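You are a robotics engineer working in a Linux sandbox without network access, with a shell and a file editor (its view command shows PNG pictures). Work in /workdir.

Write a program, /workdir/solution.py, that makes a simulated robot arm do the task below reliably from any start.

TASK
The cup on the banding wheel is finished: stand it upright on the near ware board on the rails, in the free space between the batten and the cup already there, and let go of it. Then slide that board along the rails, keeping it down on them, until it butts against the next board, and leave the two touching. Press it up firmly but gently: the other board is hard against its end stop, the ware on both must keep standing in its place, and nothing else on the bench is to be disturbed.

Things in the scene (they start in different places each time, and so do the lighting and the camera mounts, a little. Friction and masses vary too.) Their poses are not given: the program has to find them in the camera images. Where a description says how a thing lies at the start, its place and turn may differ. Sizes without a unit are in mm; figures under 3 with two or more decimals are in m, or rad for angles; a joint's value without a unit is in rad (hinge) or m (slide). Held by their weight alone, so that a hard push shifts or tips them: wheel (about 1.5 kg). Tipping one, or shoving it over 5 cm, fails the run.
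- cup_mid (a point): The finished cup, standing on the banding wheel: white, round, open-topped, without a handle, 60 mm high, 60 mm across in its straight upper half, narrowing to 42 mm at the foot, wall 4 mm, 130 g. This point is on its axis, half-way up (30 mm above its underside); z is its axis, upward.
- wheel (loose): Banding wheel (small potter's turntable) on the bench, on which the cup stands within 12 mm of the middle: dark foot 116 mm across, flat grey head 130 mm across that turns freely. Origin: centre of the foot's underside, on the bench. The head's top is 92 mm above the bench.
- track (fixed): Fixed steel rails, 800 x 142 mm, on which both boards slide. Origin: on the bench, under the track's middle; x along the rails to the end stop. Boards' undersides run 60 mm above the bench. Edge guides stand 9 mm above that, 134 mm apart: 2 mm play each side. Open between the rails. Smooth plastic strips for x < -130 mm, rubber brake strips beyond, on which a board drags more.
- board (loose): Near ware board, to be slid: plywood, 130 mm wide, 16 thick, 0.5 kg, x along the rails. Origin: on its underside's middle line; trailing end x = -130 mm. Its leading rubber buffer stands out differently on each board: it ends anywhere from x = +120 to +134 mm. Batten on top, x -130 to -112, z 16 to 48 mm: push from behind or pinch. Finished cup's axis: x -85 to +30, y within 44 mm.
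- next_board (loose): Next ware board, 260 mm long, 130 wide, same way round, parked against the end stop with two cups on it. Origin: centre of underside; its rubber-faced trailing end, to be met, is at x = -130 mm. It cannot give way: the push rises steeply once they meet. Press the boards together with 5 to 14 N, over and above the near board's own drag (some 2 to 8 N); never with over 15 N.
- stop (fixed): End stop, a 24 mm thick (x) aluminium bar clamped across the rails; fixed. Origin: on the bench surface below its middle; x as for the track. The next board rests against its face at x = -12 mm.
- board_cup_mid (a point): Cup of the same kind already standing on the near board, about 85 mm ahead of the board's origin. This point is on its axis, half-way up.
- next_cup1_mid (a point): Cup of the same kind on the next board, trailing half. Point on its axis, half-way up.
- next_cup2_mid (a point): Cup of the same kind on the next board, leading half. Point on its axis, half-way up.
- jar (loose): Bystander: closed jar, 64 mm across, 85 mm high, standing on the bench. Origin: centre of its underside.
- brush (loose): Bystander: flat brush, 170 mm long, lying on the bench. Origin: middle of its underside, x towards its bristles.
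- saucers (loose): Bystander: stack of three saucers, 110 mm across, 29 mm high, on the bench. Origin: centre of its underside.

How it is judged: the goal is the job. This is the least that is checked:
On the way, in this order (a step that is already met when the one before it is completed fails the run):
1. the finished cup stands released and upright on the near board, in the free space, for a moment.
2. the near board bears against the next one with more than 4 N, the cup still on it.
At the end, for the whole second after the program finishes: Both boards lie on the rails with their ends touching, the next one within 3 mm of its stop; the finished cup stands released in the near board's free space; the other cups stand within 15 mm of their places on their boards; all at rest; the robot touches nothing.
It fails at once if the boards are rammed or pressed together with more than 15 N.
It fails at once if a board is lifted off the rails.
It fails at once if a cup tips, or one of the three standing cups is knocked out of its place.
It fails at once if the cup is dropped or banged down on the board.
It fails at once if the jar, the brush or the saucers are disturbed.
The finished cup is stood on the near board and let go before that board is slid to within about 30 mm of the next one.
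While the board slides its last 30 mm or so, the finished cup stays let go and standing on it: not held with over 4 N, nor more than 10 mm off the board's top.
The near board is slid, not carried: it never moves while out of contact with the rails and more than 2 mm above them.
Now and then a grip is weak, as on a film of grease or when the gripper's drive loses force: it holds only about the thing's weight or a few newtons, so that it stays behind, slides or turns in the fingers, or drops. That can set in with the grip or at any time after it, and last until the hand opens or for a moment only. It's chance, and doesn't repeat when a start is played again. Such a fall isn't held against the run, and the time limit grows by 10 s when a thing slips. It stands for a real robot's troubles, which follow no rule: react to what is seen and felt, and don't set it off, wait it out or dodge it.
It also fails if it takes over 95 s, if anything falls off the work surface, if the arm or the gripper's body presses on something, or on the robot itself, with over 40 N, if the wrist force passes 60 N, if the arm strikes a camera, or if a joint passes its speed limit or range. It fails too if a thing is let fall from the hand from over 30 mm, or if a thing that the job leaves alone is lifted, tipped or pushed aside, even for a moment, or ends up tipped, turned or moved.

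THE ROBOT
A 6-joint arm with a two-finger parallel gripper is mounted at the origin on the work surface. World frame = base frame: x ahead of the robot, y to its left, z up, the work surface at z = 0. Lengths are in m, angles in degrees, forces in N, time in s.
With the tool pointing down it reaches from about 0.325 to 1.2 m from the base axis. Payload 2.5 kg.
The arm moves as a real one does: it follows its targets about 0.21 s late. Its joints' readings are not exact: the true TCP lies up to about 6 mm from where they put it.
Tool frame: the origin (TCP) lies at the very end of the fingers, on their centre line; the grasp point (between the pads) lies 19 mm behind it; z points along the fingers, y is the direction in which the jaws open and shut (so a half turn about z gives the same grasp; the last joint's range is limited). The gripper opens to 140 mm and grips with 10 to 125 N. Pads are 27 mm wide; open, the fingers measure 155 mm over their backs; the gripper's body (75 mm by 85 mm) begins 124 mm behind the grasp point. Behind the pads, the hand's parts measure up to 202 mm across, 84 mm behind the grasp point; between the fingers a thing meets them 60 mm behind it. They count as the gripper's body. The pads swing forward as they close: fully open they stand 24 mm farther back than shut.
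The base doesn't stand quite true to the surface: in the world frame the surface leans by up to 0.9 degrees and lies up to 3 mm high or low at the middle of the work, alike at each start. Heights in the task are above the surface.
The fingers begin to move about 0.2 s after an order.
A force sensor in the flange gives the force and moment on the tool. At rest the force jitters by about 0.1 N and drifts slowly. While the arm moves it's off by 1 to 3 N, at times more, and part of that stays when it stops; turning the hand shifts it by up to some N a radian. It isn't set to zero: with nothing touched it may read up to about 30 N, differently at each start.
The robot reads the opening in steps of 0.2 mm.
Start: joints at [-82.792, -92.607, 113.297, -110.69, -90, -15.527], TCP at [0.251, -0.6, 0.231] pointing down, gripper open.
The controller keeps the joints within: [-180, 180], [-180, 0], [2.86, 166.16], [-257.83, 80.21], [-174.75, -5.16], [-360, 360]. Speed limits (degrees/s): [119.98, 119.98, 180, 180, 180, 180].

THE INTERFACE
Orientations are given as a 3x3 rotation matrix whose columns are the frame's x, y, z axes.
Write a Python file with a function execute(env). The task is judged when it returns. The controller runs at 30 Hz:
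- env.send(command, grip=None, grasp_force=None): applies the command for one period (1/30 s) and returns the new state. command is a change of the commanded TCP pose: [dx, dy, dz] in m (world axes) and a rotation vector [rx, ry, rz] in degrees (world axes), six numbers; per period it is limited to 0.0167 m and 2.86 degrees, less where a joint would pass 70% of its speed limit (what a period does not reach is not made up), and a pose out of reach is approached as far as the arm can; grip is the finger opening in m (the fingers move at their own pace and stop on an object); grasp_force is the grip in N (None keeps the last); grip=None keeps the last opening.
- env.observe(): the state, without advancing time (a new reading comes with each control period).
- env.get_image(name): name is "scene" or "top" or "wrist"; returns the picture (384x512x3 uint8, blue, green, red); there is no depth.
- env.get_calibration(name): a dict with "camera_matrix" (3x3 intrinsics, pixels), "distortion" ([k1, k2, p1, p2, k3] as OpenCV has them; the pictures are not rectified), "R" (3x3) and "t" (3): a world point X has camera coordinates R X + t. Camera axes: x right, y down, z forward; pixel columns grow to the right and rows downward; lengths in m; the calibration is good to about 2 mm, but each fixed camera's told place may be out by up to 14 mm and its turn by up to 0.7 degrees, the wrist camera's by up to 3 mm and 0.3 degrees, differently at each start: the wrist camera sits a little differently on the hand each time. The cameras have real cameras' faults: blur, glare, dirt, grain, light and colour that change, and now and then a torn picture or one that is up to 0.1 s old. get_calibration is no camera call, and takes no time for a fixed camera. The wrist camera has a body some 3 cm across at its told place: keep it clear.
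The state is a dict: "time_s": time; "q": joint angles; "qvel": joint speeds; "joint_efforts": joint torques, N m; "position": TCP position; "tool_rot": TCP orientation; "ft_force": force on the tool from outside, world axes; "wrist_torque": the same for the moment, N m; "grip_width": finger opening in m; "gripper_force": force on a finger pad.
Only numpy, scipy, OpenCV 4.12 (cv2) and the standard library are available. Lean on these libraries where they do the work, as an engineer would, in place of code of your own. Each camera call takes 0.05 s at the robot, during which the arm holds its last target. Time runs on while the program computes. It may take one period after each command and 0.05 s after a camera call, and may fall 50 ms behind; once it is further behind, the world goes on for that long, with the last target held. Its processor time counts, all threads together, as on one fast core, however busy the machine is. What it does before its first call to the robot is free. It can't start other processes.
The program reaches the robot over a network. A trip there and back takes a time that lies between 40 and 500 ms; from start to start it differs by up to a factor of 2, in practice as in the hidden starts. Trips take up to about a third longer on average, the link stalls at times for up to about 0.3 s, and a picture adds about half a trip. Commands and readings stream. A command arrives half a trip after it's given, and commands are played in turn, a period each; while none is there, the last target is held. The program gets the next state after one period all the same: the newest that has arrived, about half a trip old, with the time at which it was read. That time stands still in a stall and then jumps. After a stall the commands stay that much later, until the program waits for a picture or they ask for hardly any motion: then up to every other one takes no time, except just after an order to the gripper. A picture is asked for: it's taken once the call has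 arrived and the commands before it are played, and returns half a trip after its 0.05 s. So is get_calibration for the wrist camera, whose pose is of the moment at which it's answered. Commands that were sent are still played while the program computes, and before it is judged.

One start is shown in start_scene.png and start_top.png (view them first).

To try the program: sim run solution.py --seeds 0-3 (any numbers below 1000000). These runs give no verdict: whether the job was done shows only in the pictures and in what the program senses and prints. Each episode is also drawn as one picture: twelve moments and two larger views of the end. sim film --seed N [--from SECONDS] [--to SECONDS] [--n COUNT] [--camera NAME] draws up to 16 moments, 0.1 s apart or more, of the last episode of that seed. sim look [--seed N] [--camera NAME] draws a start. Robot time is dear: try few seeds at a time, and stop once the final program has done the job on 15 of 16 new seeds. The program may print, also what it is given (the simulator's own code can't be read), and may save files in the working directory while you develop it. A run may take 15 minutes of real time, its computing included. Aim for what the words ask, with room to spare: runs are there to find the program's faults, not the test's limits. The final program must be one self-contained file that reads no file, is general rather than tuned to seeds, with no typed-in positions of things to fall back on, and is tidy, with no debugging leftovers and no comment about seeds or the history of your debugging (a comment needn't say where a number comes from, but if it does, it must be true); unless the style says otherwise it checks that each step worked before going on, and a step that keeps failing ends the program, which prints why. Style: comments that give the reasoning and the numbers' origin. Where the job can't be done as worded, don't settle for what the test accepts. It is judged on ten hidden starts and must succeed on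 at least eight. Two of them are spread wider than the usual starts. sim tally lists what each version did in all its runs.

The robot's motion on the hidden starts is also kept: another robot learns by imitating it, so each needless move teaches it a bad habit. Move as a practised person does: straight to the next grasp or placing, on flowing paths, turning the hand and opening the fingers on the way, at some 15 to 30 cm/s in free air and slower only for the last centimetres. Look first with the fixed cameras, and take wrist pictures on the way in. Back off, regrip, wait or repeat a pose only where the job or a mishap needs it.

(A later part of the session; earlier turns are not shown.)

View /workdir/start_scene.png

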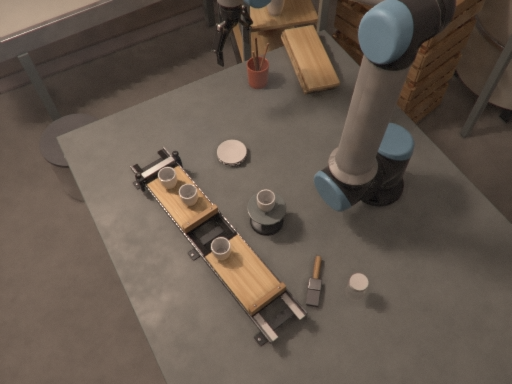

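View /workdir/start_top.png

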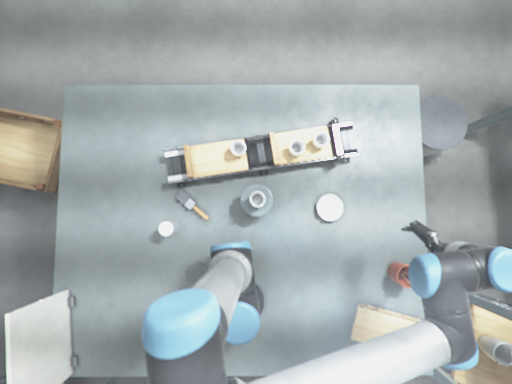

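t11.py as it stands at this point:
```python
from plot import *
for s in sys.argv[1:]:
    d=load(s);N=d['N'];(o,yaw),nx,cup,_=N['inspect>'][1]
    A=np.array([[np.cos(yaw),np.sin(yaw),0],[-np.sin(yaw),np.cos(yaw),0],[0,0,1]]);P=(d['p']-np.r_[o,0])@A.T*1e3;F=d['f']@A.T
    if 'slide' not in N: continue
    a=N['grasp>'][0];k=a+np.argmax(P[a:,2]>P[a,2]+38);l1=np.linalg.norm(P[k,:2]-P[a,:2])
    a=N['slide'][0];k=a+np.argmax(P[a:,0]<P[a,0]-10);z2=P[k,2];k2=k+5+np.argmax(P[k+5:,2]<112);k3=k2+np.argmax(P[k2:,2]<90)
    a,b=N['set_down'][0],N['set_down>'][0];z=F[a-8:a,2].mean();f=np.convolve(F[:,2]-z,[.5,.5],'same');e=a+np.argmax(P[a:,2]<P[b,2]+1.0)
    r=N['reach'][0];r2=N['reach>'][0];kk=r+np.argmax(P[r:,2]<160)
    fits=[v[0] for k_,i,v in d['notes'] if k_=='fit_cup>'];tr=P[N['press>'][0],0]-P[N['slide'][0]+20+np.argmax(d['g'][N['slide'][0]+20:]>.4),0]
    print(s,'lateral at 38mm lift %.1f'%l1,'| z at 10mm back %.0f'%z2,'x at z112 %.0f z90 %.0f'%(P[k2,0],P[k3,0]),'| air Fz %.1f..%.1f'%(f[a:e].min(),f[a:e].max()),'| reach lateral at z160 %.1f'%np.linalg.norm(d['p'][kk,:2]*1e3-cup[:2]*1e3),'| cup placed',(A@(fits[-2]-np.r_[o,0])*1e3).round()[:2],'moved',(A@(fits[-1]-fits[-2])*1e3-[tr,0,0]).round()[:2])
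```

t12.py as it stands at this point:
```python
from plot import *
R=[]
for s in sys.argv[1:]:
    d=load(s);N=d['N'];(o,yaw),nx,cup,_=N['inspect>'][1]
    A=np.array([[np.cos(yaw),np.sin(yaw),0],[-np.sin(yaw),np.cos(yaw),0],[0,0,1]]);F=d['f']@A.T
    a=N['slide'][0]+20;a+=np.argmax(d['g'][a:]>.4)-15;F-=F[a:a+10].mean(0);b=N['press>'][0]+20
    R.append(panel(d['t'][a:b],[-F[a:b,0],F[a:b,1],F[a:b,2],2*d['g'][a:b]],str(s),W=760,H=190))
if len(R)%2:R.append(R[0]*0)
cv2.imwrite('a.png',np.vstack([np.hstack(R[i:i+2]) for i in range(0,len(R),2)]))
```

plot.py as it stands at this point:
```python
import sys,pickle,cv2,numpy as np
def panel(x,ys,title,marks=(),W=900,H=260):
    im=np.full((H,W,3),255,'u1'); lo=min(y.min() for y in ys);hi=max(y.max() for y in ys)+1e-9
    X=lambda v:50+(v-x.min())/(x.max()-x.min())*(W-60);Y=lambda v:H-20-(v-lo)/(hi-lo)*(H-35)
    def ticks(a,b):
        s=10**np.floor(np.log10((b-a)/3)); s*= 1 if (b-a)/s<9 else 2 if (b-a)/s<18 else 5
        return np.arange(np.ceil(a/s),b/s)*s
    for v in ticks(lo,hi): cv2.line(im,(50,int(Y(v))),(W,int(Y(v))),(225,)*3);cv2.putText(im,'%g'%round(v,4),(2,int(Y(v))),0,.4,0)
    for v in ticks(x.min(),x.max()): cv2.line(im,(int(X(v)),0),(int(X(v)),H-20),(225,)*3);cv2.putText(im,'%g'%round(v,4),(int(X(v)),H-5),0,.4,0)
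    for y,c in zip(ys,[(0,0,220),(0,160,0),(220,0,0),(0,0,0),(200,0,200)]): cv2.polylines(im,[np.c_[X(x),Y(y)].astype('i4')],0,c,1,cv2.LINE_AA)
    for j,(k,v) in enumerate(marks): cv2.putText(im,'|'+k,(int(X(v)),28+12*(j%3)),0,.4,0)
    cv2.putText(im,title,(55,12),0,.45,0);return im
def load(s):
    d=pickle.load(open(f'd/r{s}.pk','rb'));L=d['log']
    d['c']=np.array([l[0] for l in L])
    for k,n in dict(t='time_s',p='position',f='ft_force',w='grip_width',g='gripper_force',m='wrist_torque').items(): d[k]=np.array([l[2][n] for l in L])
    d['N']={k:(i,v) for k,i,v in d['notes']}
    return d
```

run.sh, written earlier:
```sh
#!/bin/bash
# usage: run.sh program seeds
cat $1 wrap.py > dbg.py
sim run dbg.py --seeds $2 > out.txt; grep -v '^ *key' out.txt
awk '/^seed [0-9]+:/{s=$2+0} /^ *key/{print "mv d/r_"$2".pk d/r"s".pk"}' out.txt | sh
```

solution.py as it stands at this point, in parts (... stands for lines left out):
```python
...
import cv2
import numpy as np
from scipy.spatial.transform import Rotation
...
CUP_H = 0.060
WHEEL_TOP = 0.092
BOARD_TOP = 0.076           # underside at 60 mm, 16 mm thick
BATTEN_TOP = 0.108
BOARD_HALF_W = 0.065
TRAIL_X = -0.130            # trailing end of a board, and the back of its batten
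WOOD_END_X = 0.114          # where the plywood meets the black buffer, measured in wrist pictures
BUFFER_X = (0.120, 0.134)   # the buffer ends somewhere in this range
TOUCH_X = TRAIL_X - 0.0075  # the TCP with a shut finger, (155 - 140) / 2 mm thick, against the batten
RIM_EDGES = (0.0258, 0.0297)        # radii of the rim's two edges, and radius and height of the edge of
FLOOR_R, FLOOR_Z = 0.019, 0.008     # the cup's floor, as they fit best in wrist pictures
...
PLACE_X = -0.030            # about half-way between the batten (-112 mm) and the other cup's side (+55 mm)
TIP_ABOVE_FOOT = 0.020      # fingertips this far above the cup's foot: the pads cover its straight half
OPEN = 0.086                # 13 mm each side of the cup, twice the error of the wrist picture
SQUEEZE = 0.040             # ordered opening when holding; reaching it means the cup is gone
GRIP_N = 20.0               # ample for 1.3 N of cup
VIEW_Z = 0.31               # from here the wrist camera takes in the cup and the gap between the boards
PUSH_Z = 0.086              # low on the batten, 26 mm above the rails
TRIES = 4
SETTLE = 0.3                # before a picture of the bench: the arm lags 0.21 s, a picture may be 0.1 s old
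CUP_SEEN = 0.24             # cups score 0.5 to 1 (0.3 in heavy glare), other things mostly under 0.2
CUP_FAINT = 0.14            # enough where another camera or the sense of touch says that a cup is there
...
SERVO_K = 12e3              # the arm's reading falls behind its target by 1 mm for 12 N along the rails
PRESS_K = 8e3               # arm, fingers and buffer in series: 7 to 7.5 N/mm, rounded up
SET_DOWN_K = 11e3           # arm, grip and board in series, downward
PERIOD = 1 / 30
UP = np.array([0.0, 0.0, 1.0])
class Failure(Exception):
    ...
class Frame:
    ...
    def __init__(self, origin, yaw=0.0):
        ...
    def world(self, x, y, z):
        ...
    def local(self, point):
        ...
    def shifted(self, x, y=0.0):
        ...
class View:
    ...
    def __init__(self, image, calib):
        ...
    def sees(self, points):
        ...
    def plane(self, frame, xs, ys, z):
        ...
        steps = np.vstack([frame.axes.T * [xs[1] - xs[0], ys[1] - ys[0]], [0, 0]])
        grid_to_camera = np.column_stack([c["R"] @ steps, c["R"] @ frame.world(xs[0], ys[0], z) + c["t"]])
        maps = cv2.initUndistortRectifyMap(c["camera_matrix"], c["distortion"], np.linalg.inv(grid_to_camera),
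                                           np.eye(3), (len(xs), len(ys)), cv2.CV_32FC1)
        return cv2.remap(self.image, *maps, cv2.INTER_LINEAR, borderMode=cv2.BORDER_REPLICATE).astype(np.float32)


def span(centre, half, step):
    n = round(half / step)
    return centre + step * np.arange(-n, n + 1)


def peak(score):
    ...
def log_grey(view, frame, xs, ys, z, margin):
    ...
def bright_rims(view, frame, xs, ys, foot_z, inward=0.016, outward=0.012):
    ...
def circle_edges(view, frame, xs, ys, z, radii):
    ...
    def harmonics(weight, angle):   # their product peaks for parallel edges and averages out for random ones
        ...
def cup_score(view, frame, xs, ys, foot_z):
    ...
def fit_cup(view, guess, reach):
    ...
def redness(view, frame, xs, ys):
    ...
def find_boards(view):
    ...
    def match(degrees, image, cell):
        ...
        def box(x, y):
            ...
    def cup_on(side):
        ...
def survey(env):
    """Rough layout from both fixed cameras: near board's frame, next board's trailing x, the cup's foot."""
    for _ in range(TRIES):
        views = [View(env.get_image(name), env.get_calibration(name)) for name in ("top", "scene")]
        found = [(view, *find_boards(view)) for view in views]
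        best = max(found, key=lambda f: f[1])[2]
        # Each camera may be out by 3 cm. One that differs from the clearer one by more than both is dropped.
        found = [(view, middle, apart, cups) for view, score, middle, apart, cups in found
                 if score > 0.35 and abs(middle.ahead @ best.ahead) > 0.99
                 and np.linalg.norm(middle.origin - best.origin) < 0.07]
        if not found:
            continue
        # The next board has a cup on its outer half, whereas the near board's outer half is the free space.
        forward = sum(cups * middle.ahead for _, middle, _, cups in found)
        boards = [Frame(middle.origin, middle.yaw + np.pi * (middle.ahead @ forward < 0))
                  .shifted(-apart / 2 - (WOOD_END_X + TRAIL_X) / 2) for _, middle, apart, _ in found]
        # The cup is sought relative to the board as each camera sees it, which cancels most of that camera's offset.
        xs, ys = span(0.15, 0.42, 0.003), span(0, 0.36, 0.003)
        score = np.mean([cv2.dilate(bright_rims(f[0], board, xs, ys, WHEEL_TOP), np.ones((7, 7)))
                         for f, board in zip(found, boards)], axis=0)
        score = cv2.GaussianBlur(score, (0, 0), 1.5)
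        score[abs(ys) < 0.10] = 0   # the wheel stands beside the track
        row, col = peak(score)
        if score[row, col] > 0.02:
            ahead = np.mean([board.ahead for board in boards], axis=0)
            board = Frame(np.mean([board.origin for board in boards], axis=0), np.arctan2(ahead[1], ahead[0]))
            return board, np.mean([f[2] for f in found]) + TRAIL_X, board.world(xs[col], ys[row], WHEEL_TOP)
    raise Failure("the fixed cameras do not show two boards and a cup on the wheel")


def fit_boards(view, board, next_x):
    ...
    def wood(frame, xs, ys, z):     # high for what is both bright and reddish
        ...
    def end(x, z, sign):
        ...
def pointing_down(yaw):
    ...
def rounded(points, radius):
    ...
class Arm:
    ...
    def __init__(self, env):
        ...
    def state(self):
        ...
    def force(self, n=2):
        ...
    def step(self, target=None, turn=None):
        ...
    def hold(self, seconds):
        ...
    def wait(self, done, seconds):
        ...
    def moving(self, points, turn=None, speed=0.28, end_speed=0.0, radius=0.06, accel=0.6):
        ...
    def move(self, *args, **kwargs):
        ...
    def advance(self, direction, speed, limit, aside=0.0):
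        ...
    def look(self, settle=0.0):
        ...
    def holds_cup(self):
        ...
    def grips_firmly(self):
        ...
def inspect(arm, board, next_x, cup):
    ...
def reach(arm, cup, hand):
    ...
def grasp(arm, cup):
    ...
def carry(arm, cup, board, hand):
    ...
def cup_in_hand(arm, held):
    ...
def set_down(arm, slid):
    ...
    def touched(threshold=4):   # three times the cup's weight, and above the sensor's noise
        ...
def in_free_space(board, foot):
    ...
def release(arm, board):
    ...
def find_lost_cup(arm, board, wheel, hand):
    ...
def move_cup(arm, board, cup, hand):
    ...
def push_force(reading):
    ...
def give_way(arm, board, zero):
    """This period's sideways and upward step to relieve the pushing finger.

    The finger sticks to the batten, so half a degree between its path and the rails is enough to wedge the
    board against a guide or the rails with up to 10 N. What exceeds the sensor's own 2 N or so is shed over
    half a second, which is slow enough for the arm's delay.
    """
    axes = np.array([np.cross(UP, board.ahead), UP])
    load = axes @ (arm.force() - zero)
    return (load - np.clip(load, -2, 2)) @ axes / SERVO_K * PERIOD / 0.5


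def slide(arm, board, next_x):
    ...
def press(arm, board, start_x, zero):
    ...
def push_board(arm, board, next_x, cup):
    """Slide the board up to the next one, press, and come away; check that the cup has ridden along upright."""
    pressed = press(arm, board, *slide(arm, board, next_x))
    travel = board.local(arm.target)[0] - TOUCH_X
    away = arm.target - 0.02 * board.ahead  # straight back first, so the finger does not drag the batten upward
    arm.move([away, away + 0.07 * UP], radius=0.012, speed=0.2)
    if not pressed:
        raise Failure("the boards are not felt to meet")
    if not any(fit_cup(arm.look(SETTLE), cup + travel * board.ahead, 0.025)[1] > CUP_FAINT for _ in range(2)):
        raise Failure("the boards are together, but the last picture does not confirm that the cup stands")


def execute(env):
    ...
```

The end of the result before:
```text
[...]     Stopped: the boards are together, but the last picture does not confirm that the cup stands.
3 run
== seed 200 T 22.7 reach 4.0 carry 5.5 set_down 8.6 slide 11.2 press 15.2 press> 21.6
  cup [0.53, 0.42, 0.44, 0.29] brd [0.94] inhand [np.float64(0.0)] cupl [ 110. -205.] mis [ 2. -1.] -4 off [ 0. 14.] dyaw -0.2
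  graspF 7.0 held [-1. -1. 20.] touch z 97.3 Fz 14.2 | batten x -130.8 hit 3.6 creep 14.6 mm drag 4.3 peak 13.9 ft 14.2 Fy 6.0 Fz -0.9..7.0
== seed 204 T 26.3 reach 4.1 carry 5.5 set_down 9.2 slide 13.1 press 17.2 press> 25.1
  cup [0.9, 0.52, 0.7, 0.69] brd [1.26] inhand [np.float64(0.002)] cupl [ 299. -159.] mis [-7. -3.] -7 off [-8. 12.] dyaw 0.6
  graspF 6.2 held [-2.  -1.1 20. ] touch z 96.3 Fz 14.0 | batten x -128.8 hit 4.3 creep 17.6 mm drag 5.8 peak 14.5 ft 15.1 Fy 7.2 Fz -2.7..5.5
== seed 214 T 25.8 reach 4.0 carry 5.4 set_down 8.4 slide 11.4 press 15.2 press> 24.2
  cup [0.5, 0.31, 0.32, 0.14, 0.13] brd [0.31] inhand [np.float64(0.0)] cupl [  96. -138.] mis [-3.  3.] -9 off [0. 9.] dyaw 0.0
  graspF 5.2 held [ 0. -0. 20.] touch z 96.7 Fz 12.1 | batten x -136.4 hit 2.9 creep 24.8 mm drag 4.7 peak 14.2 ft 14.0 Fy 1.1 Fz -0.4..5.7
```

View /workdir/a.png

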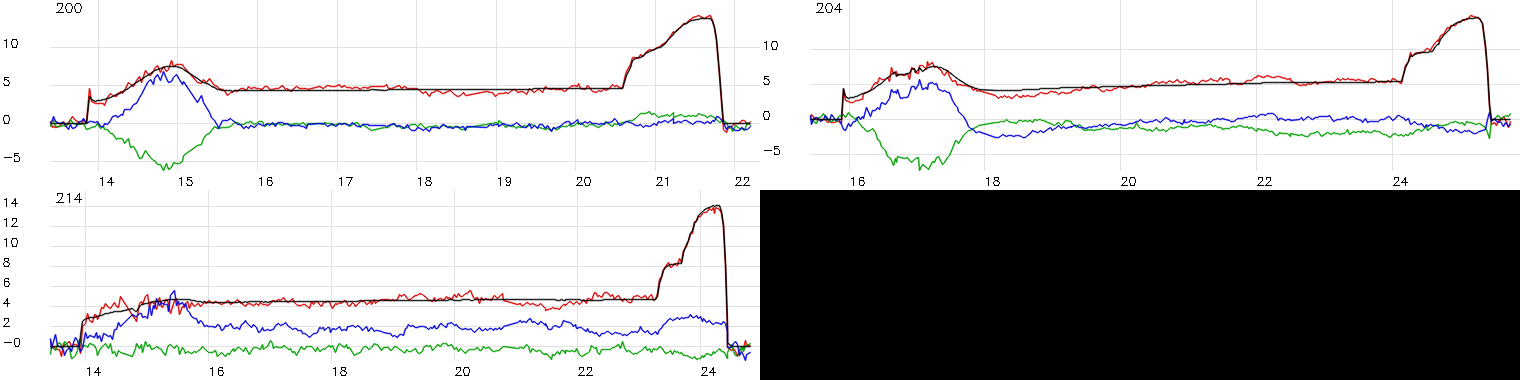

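```bash
cd /workdir; python3 - <<'E'
s=open('solution.py').read()
def R(a,b):
    global s
    assert s.count(a)==1,a
    s=s.replace(a,b)
R('''What exceeds the sensor's own 2 N or so is shed over
    half a second, which is slow enough for the arm's delay.''','''What lies outside a band as wide as the sensor's
    error (2 N either way) is shed over 0.7 s, twice the arm's delay. The vertical band is offset so that the
    finger leans on the board a little rather than lifting it.''')
R("np.clip(load, -2, 2)) @ axes / SERVO_K * PERIOD / 0.5","np.clip(load, [-2, -0.5], [2, 3.5])) @ axes / SERVO_K * PERIOD / 0.7")
R('''    if not any(fit_cup(arm.look(SETTLE), cup + travel * board.ahead, 0.025)[1] > CUP_FAINT for _ in range(2)):
        raise Failure("the boards are together, but the last picture does not confirm that the cup stands")
''','''    cup = cup + travel * board.ahead
    if fit_cup(arm.look(SETTLE), cup, 0.025)[1] < CUP_SEEN:     # seen aslant and in glare it can be too faint
        scene, grid = fixed_view(arm.env, "scene"), span(0, 0.04, 0.003)
        if bright_rims(scene, Frame(cup), grid, grid, BOARD_TOP).max() < 0.04:
            raise Failure("the boards are together, but the pictures do not confirm that the cup still stands")
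''')
R('[View(env.get_image(name), env.get_calibration(name)) for name','[fixed_view(env, name) for name')
R('''def span(centre''','''def fixed_view(env, name):
    return View(env.get_image(name), env.get_calibration(name))


def span(centre''')
open('solution.py','w').write(s)
E
awk 'length>120{print FILENAME": "FNR}' solution.py
./run.sh solution.py 214 | grep -v -e drawn -e printed;./run.sh solution.py 300-307 | grep -v -e drawn -e printed;  ./run.sh solution.py 308-315 | grep -v -e drawn -e printed; python3 t4.py $(seq 300 315) | grep -v ==; python3 t11.py $(seq 300 315) | cut -d'|' -f3,5; python3 t12.py $(seq 300 315)
```

View /workdir/a.png

```text
seed 214: ran (26.89 s, 0.33 s of it while the program computed)
  peaks (forces smoothed over 0.04 s; joint_speed as a share of its limit): {'wrist_N': 15.85, 'joint_speed': 0.32}
    Boards pressed together with 9.6 N over a drag of 5.2 N.
    Done.
1 run
seed 300: ran (26.6 s, 0.52 s of it while the program computed)
  peaks (forces smoothed over 0.04 s; joint_speed as a share of its limit): {'wrist_N': 13.45, 'joint_speed': 0.34}
    The grip is weak; taking a new one.
    Boards pressed together with 9.0 N over a drag of 3.9 N.
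    Done.
seed 301: ran (21.84 s, 0.51 s of it while the program computed)
  peaks (forces smoothed over 0.04 s; joint_speed as a share of its limit): {'wrist_N': 14.75, 'joint_speed': 0.3}
    Boards pressed together with 9.7 N over a drag of 4.2 N.
    Done.
seed 302: ran (26.06 s, 0.48 s of it while the program computed)
  peaks (forces smoothed over 0.04 s; joint_speed as a share of its limit): {'wrist_N': 14.1, 'joint_speed': 0.29}
    Boards pressed together with 8.6 N over a drag of 5.1 N.
    Done.
seed 303: ran (24.52 s, 0.67 s of it while the program computed)
  peaks (forces smoothed over 0.04 s; joint_speed as a share of its limit): {'wrist_N': 13.52, 'joint_speed': 0.29}
    Boards pressed together with 8.9 N over a drag of 4.0 N.
    Done.
seed 304: ran (27.6 s, 0.57 s of it while the program computed)
  peaks (forces smoothed over 0.04 s; joint_speed as a share of its limit): {'wrist_N': 12.76, 'joint_speed': 0.33}
    Boards pressed together with 9.1 N over a drag of 3.2 N.
    Done.
seed 305: ran (23.92 s, 0.28 s of it while the program computed)
  peaks (forces smoothed over 0.04 s; joint_speed as a share of its limit): {'wrist_N': 15.2, 'joint_speed': 0.32}
    Boards pressed together with 8.5 N over a drag of 5.8 N.
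    Done.
seed 306: ran (24.41 s, 0.5 s of it while the program computed)
  peaks (forces smoothed over 0.04 s; joint_speed as a share of its limit): {'wrist_N': 15.79, 'joint_speed': 0.32}
    Boards pressed together with 9.2 N over a drag of 5.5 N.
    Done.
seed 307: ran (21.22 s, 0.35 s of it while the program computed)
  peaks (forces smoothed over 0.04 s; joint_speed as a share of its limit): {'wrist_N': 15.05, 'joint_speed': 0.3}
    Boards pressed together with 8.4 N over a drag of 6.0 N.
    Done.
8 run
seed 308: ran (26.62 s, 0.53 s of it while the program computed)
  peaks (forces smoothed over 0.04 s; joint_speed as a share of its limit): {'wrist_N': 13.26, 'joint_speed': 0.34}
    Boards pressed together with 9.0 N over a drag of 3.9 N.
    Done.
seed 309: ran (21.21 s, 0.68 s of it while the program computed)
  peaks (forces smoothed over 0.04 s; joint_speed as a share of its limit): {'wrist_N': 15.22, 'joint_speed': 0.31}
    Boards pressed together with 9.6 N over a drag of 5.1 N.
    Done.
seed 310: ran (22.99 s, 0.62 s of it while the program computed)
  peaks (forces smoothed over 0.04 s; joint_speed as a share of its limit): {'wrist_N': 14.47, 'joint_speed': 0.3}
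    Boards pressed together with 8.4 N over a drag of 5.7 N.
    Done.
seed 311: ran (23.73 s, 0.39 s of it while the program computed)
  peaks (forces smoothed over 0.04 s; joint_speed as a share of its limit): {'wrist_N': 15.18, 'joint_speed': 0.29}
    The grip is weak; taking a new one.
    Boards pressed together with 9.0 N over a drag of 5.4 N.
    Done.
seed 312: ran (24.74 s, 0.26 s of it while the program computed)
  peaks (forces smoothed over 0.04 s; joint_speed as a share of its limit): {'wrist_N': 15.28, 'joint_speed': 0.33}
    Boards pressed together with 7.4 N over a drag of 7.2 N.
    Done.
seed 313: ran (22.61 s, 0.35 s of it while the program computed)
  peaks (forces smoothed over 0.04 s; joint_speed as a share of its limit): {'wrist_N': 14.28, 'joint_speed': 0.34}
    Boards pressed together with 8.9 N over a drag of 5.2 N.
    Done.
seed 314: ran (23.35 s, 0.47 s of it while the program computed)
  peaks (forces smoothed over 0.04 s; joint_speed as a share of its limit): {'wrist_N': 15.1, 'joint_speed': 0.32}
    Boards pressed together with 10.0 N over a drag of 4.4 N.
    Done.
seed 315: ran (26.77 s, 0.43 s of it while the program computed)
  peaks (forces smoothed over 0.04 s; joint_speed as a share of its limit): {'wrist_N': 15.21, 'joint_speed': 0.31}
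    Boards pressed together with 7.7 N over a drag of 6.8 N.
    Done.
8 run
  cup [0.92, 0.63, 0.6, 0.65, 0.67] brd [1.17] inhand [np.float64(0.0)] cupl [ 218. -189.] mis [-4. -0.] -2 off [-2. -1.] dyaw 0.2
  graspF 1.3 held [-0.  1. 20.] touch z 96.5 Fz 13.5 | batten x -141.8 hit 2.7 creep 13.9 mm drag 3.5 peak 13.3 ft 13.0 Fy 1.6 Fz -0.2..3.9
  cup [0.82, 0.48, 0.54, 0.64] brd [1.28] inhand [np.float64(0.0)] cupl [ 148. -205.] mis [-5.  2.] -8 off [-3.  6.] dyaw 0.2
  graspF 5.2 held [ 0.1 -1.  20. ] touch z 96.7 Fz 13.6 | batten x -133.5 hit 3.0 creep 10.6 mm drag 4.3 peak 14.2 ft 14.4 Fy 1.4 Fz 0.4..5.2
  cup [0.84, 0.47, 0.59, 0.52] brd [1.32] inhand [np.float64(0.008)] cupl [ 307. -159.] mis [-5.  3.] -2 off [-9. 11.] dyaw 0.4
  graspF 6.2 held [-2.  -0.2 20. ] touch z 104.2 Fz 12.0 | batten x -131.7 hit 2.9 creep 20.2 mm drag 4.8 peak 14.0 ft 14.4 Fy 1.7 Fz -1.8..4.3
  cup [0.77, 0.54, 0.55, 0.63] brd [1.22] inhand [np.float64(0.0)] cupl [ 113. -225.] mis [-1. -3.] -2 off [-5. 14.] dyaw -0.2
  graspF 4.6 held [-1.  1. 20.] touch z 97.3 Fz 13.6 | batten x -136.4 hit 2.8 creep 11.4 mm drag 3.7 peak 13.2 ft 14.2 Fy 1.5 Fz -0.1..3.8
  cup [0.53, 0.48, 0.43, 0.29] brd [0.84] inhand [np.float64(0.0)] cupl [ 191. -196.] mis [-4. -1.] -9 off [-6. 10.] dyaw 0.8
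  graspF 3.5 held [-1.8 -2.2 20. ] touch z 94.4 Fz 5.1 | batten x -131.1 hit 2.1 creep 14.7 mm drag 2.9 peak 12.5 ft 12.1 Fy 2.1 Fz -0.5..3.7
  cup [1.06, 0.44, 0.51, 0.57] brd [0.6] inhand [np.float64(0.002)] cupl [  53. -130.] mis [-13.   2.] -9 off [-6. -8.] dyaw 0.2
  graspF 4.6 held [-0.1  1.  20. ] touch z 96.9 Fz 13.0 | batten x -134.9 hit 3.8 creep 8.0 mm drag 5.6 peak 14.8 ft 14.7 Fy 1.0 Fz 0.1..4.8
  cup [0.84, 0.51, 0.46, 0.68] brd [0.91] inhand [np.float64(0.0)] cupl [  13. -175.] mis [-5.  2.] -5 off [-6.  5.] dyaw -0.2
  graspF 6.4 held [-1.1  0.9 20. ] touch z 97.3 Fz 14.6 | batten x -133.8 hit 3.3 creep 17.4 mm drag 5.7 peak 15.1 ft 14.8 Fy 1.8 Fz 0.1..5.4
  cup [0.85, 0.52, 0.56, 0.65] brd [0.92] inhand [np.float64(0.0)] cupl [  69. -159.] mis [-6.  0.] -1 off [  5. -10.] dyaw 0.4
  graspF 5.1 held [-1.1  3.  20. ] touch z 97.0 Fz 13.1 | batten x -134.0 hit 6.7 creep 7.4 mm drag 5.8 peak 14.8 ft 15.1 Fy 1.9 Fz -0.6..4.4
  cup [0.72, 0.54, 0.56, 0.45] brd [1.48] inhand [np.float64(0.0)] cupl [ 225. -232.] mis [ 3. -4.] 1 off [-3.  0.] dyaw 0.6
  graspF 4.0 held [ 0.2 -3.  20. ] touch z 96.9 Fz 13.3 | batten x -130.6 hit 4.5 creep 20.1 mm drag 3.5 peak 13.2 ft 13.8 Fy 2.6 Fz -0.9..3.6
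  cup [0.73, 0.46, 0.63, 0.69] brd [1.19] inhand [np.float64(0.0)] cupl [   2. -167.] mis [-4.  4.] -3 off [-20.  10.] dyaw 0.0
  graspF 11.0 held [ 0.1 -1.  20. ] touch z 97.4 Fz 12.8 | batten x -133.5 hit 3.4 creep 9.2 mm drag 4.7 peak 14.9 ft 16.0 Fy 1.1 Fz -0.5..4.5
  cup [0.87, 0.7, 0.52, 0.46] brd [1.22] inhand [np.float64(0.0)] cupl [ 361. -140.] mis [-14.   4.] -8 off [ 1. 24.] dyaw 0.6
  graspF 4.7 held [-0.9 -1.1 20. ] touch z 95.5 Fz 13.6 | batten x -130.0 hit 6.8 creep 7.5 mm drag 5.5 peak 14.4 ft 15.2 Fy 2.6 Fz -2.5..3.0
  cup [0.58, 0.41, 0.42, 0.49, 0.52] brd [0.86] inhand [np.float64(0.0)] cupl [ 107. -186.] mis [-4.  3.] -3 off [-7. -4.] dyaw -1.0
  graspF 1.4 held [-2.9 -1.4 20. ] touch z 96.7 Fz 14.2 | batten x -134.1 hit 6.1 creep 9.0 mm drag 5.3 peak 14.7 ft 14.0 Fy 1.8 Fz -0.4..5.8
  cup [1.0, 0.89, 0.74, 0.76] brd [0.97] inhand [np.float64(0.002)] cupl [ 209. -195.] mis [-4. -0.] -3 off [20.  6.] dyaw 0.4
  graspF 7.0 held [-2.  2. 20.] touch z 96.9 Fz 14.1 | batten x -132.9 hit 5.4 creep 8.4 mm drag 8.2 peak 15.1 ft 15.4 Fy 2.0 Fz -1.2..5.5
  cup [0.82, 0.5, 0.54, 0.45] brd [1.24] inhand [np.float64(0.0)] cupl [ 285. -202.] mis [-18.   2.] -13 off [1. 6.] dyaw 1.0
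  graspF 7.0 held [-0. -0. 20.] touch z 97.6 Fz 13.8 | batten x -131.5 hit 5.6 creep 7.9 mm drag 5.7 peak 14.3 ft 14.0 Fy 4.7 Fz -1.1..5.6
  cup [0.57, 0.47, 0.47, 0.57] brd [0.77] inhand [np.float64(0.0)] cupl [  34. -142.] mis [-11.   2.] 6 off [-1. -7.] dyaw 0.4
  graspF 3.8 held [-0.9 -1.1 20. ] touch z 97.0 Fz 12.3 | batten x -133.2 hit 2.7 creep 15.6 mm drag 4.2 peak 14.6 ft 14.3 Fy 1.9 Fz -0.2..5.4
  cup [0.99, 0.49, 0.47, 0.64] brd [0.99] inhand [np.float64(0.0)] cupl [  35. -147.] mis [-4.  0.] 2 off [1. 6.] dyaw 0.2
  graspF 6.5 held [-0. -0. 20.] touch z 97.0 Fz 13.7 | batten x -133.8 hit 5.0 creep 17.7 mm drag 6.6 peak 14.9 ft 14.9 Fy 1.1 Fz -0.3..4.4
 air Fz -0.8..1.0 | cup placed [-29.  -0.] moved [ 2. -1.]
 air Fz -0.5..0.7 | cup placed [-31.   0.] moved [ 0. -0.]
 air Fz -0.7..0.6 | cup placed [-30.  -2.] moved [ 1. -0.]
 air Fz -0.7..1.1 | cup placed [-29.  -1.] moved [ 1. -1.]
 air Fz -0.9..3.9 | cup placed [-32.  -3.] moved [ 1. -0.]
 air Fz -0.1..1.4 | cup placed [-29.  -0.] moved [0. 0.]
 air Fz -0.2..1.3 | cup placed [-29.  -2.] moved [1. 1.]
 air Fz -0.4..1.8 | cup placed [-27.  -1.] moved [0. 1.]
 air Fz -0.3..1.7 | cup placed [-33.   0.] moved [-0.  1.]
 air Fz -1.1..0.5 | cup placed [-31.   0.] moved [ 2. -2.]
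 air Fz -0.9..0.6 | cup placed [-31.  -1.] moved [1. 1.]
 air Fz -0.6..1.0 | cup placed [-30.  -3.] moved [-1. -0.]
 air Fz -0.9..1.3 | cup placed [-28.  -2.] moved [ 1. -0.]
 air Fz -1.3..0.5 | cup placed [-30.  -0.] moved [ 1. -1.]
 air Fz -1.0..0.8 | cup placed [-31.  -1.] moved [ 1. -1.]
 air Fz -0.4..1.4 | cup placed [-29.  -1.] moved [ 2. -1.]
```

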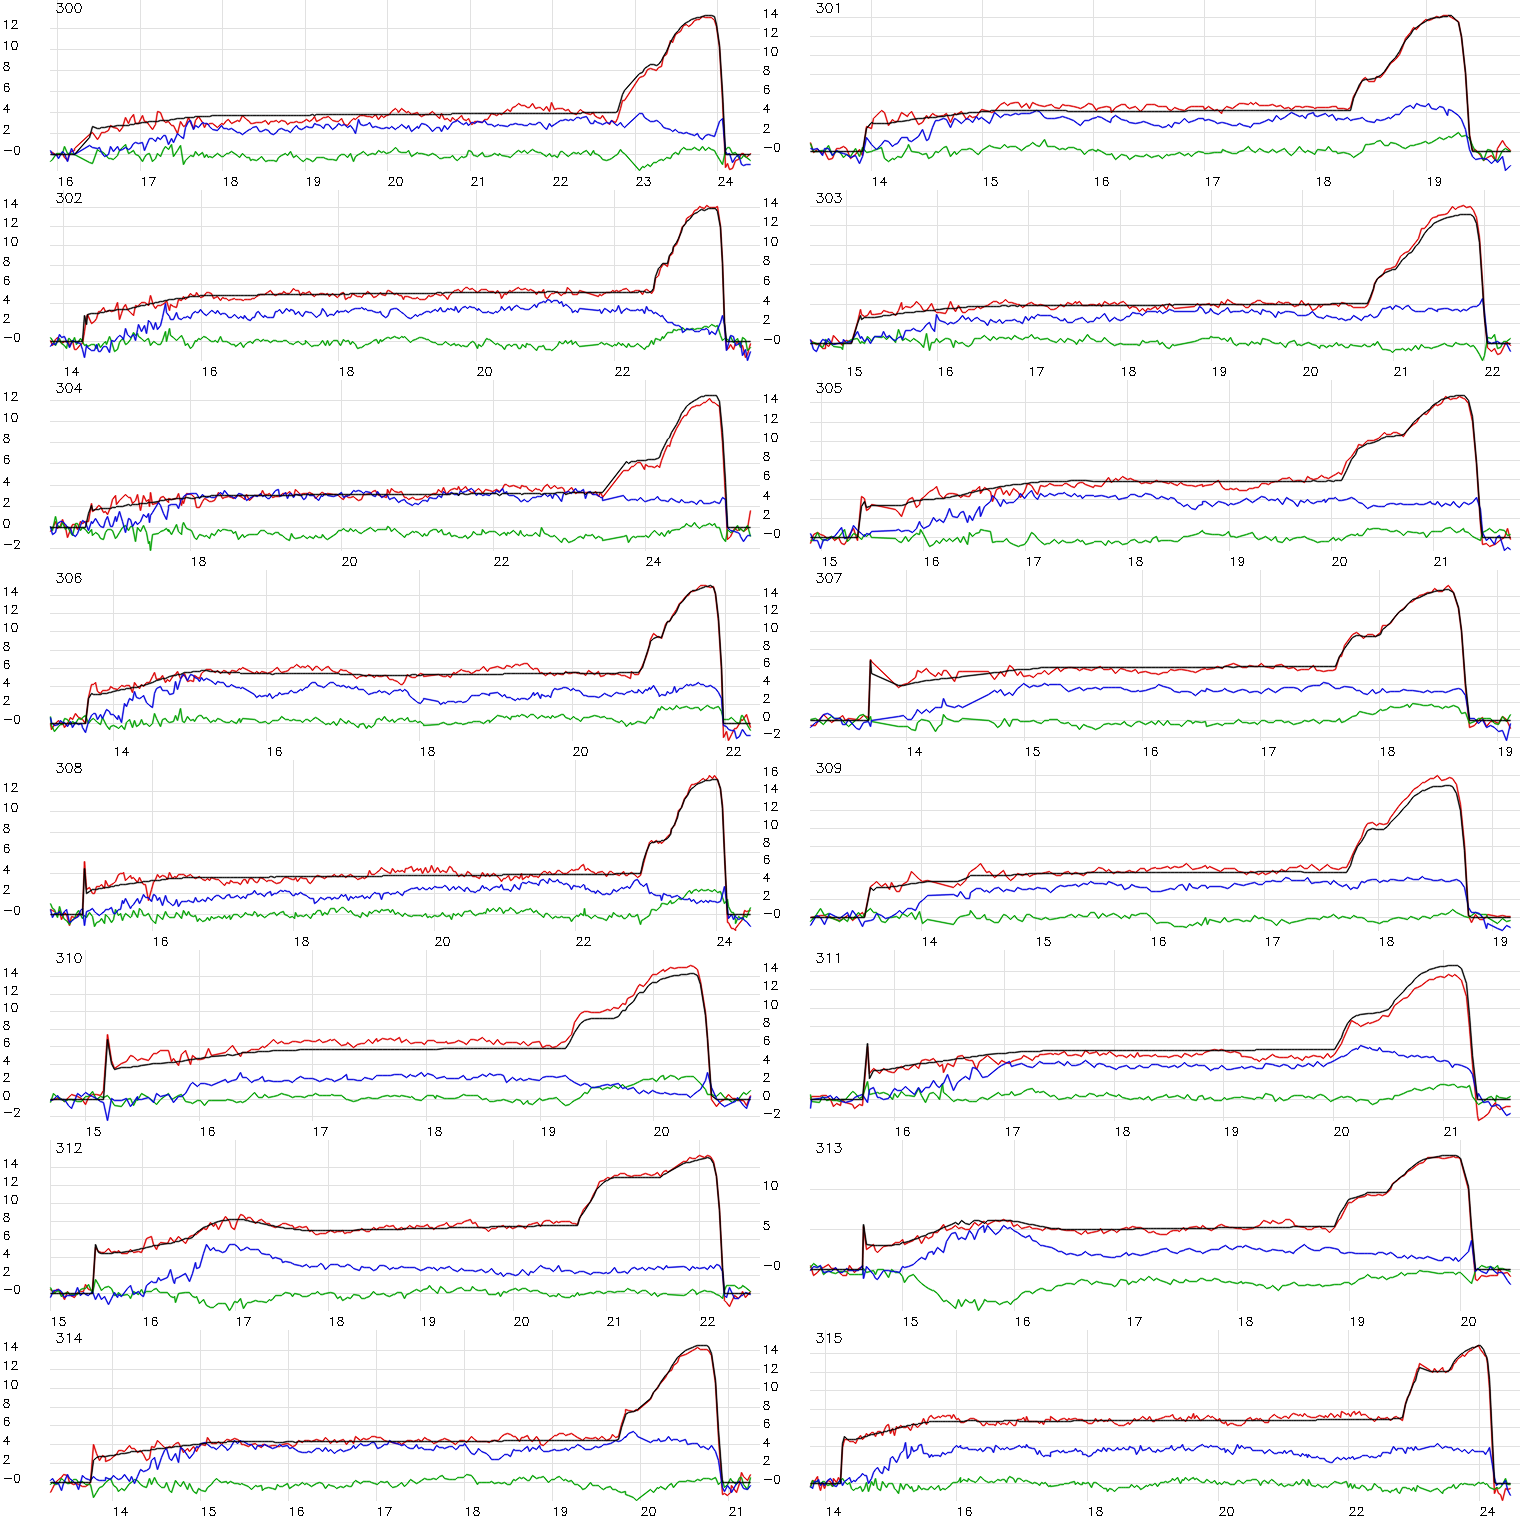

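```bash
cd /workdir; python3 -c "
import cv2,glob,numpy as np
f=[sorted(glob.glob(f'pics/film_*_{s}.png'))[-1] for s in range(300,316)]
T=[]
for x in f:
    i=cv2.imread(x);T.append(np.hstack([i[45:225,50:240],i[495:675,950:1140],i[740:920,780:1080]]))
T+=[T[0]*0]*2
cv2.imwrite('b.png',np.vstack([np.hstack(T[i:i+3]) for i in range(0,18,3)]))"; sim run solution.py --seeds 316; python3 -m pyflakes solution.py 2>/dev/null; grep -n -i -e seed -e debug solution.py; sim tally | tail -25
```

View /workdir/b.png

```text
seed 316: ran (24.36 s, 0.48 s of it while the program computed)
  peaks (forces smoothed over 0.04 s; joint_speed as a share of its limit): {'wrist_N': 14.22, 'joint_speed': 0.31}
  printed:
    Boards pressed together with 9.4 N over a drag of 4.3 N.
    Done.
seed 316 drawn, picture: /workdir/pics/film_91_316.png
1 run
versions 1-1: 2 runs
version 2, grab.py: 16 runs, on seeds 0-15; peak wrist force 0 N, highest fall 0 mm, largest shift of a thing to be left alone 0 mm
version 3, ex1.py: 4 runs, on seeds 0-1,9,13; peak wrist force 3 N, highest fall 0 mm, largest shift of a thing to be left alone 0 mm
version 4, dbg.py: 2 runs, on seeds 0-1; peak wrist force 22 N, highest fall 0 mm, largest shift of a thing to be left alone 0 mm
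version 5, dbg.py: 4 runs, on seeds 0-3; peak wrist force 16 N, highest fall 0 mm, largest shift of a thing to be left alone 0 mm
version 6, dbg.py: 12 runs, on seeds 4-15; peak wrist force 17 N, highest fall 0 mm, largest shift of a thing to be left alone 0 mm
version 7, dbg.py: 4 runs, on seeds 4-7; peak wrist force 15 N, highest fall 116 mm, largest shift of a thing to be left alone 11 mm
version 8, dbg.py: 8 runs, on seeds 100-107; peak wrist force 16 N, highest fall 0 mm, largest shift of a thing to be left alone 1 mm
version 9, dbg.py: 2 runs, on seeds 4-5; peak wrist force 15 N, highest fall 23 mm, largest shift of a thing to be left alone 0 mm
version 10, dbg.py: 16 runs, on seeds 200-215; peak wrist force 22 N, highest fall 12 mm, largest shift of a thing to be left alone 5 mm
version 11, dbg.py: 3 runs, on seeds 200,204,214; peak wrist force 15 N, highest fall 0 mm, largest shift of a thing to be left alone 0 mm
version 12, dbg.py: 17 runs, on seeds 214,300-315; peak wrist force 16 N, highest fall 0 mm, largest shift of a thing to be left alone 0 mm
version 13, solution.py as it stands: 1 runs, on seeds 316; peak wrist force 14 N, highest fall 0 mm, largest shift of a thing to be left alone 0 mm
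```

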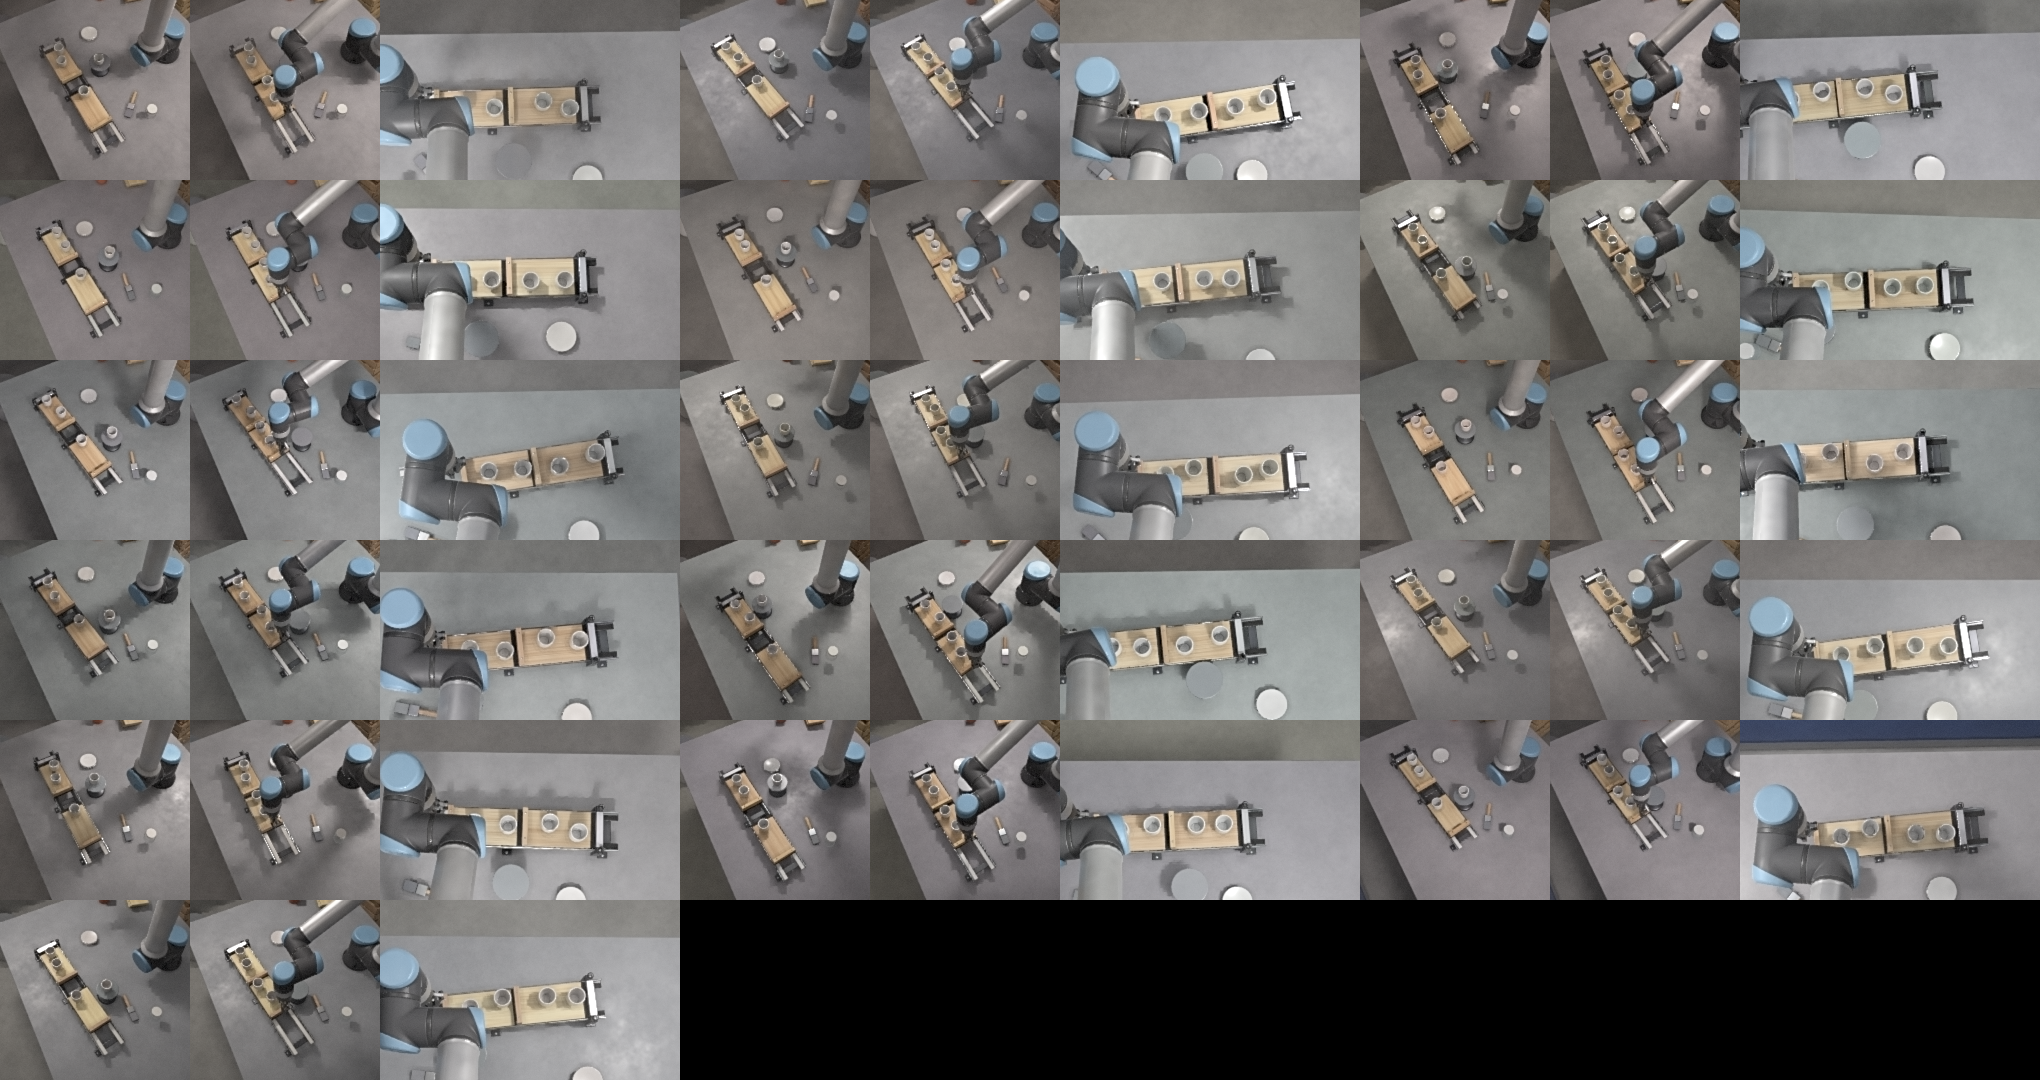

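```bash
cd /workdir; python3 - <<'E'
from plot import *
from solution import *
d=load(203);cup=d['N']['inspect>'][1][2];g=span(0,.03,.001);f=Frame(cup)
for k,(im,c,i) in enumerate(d['views'][2:6]):
    v=View(im,c);m=circle_edges(v,f,g,g,WHEEL_TOP,[.065]);r,cc=peak(m)
    print(k,'tcp z %.2f'%d['c'][i-1][2],'wheel',g[cc]*1e3,g[r]*1e3,round(float(m.max()),2),'cup',((fit_cup(v,cup,.03)[0]-cup)*1e3).round()[:2])
import glob
T=[]
for s in range(200,216):
    x=sorted(glob.glob(f'pics/film_*_{s}.png'),key=lambda n:int(n.split('_')[1]))[0];i=cv2.imread(x)
    T.append(cv2.resize(np.clip(cv2.absdiff(i[20:225,30:270],i[470:675,930:1170]).astype(int)*4,0,255).astype('u1'),None,fx=1.6,fy=1.6))
cv2.imwrite('b.png',np.vstack([np.hstack(T[i:i+4]) for i in range(0,16,4)]))
E
```

View /workdir/b.png

```text
0 tcp z 0.31 wheel 8.0 -3.0 0.35 cup [0. 0.]
1 tcp z 0.11 wheel 3.0 -3.0 0.3 cup [-1.  0.]
2 tcp z 0.28 wheel 7.0 -4.0 0.36 cup [1. 9.]
3 tcp z 0.11 wheel 5.0 -4.0 0.31 cup [1. 9.]
```

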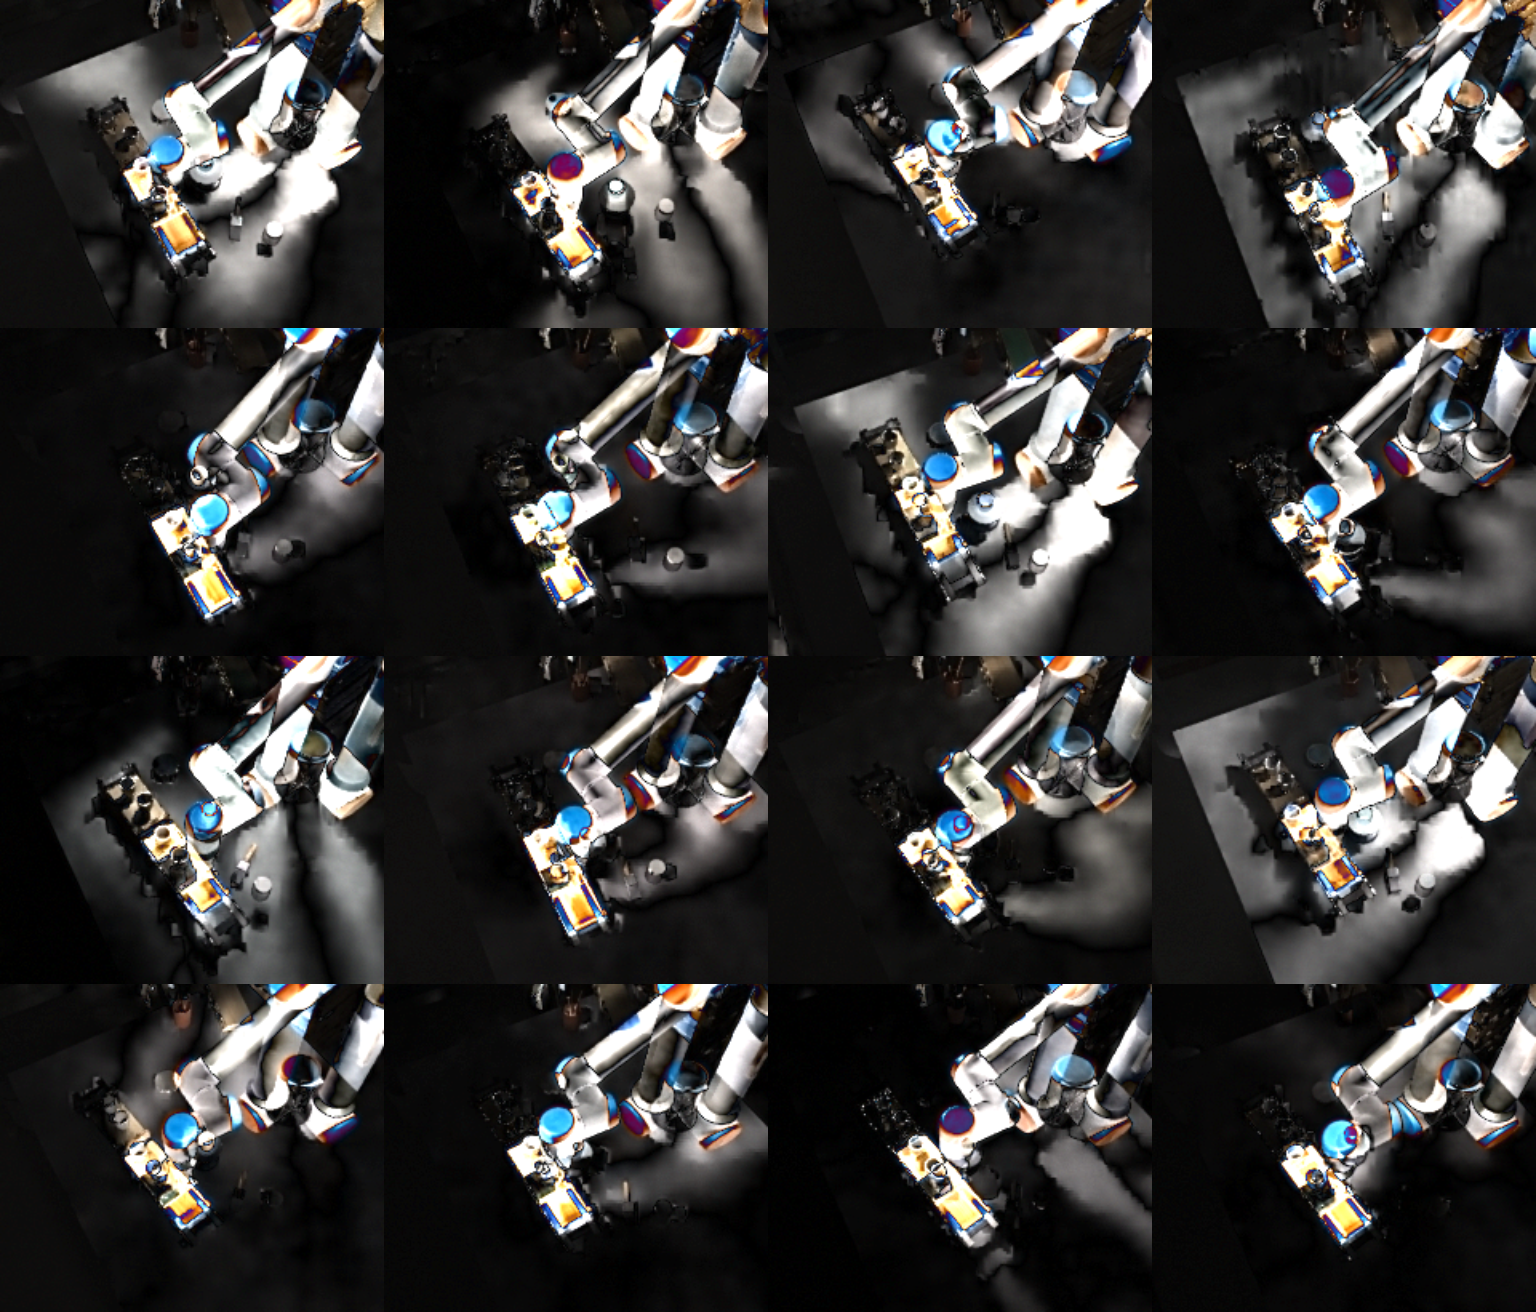

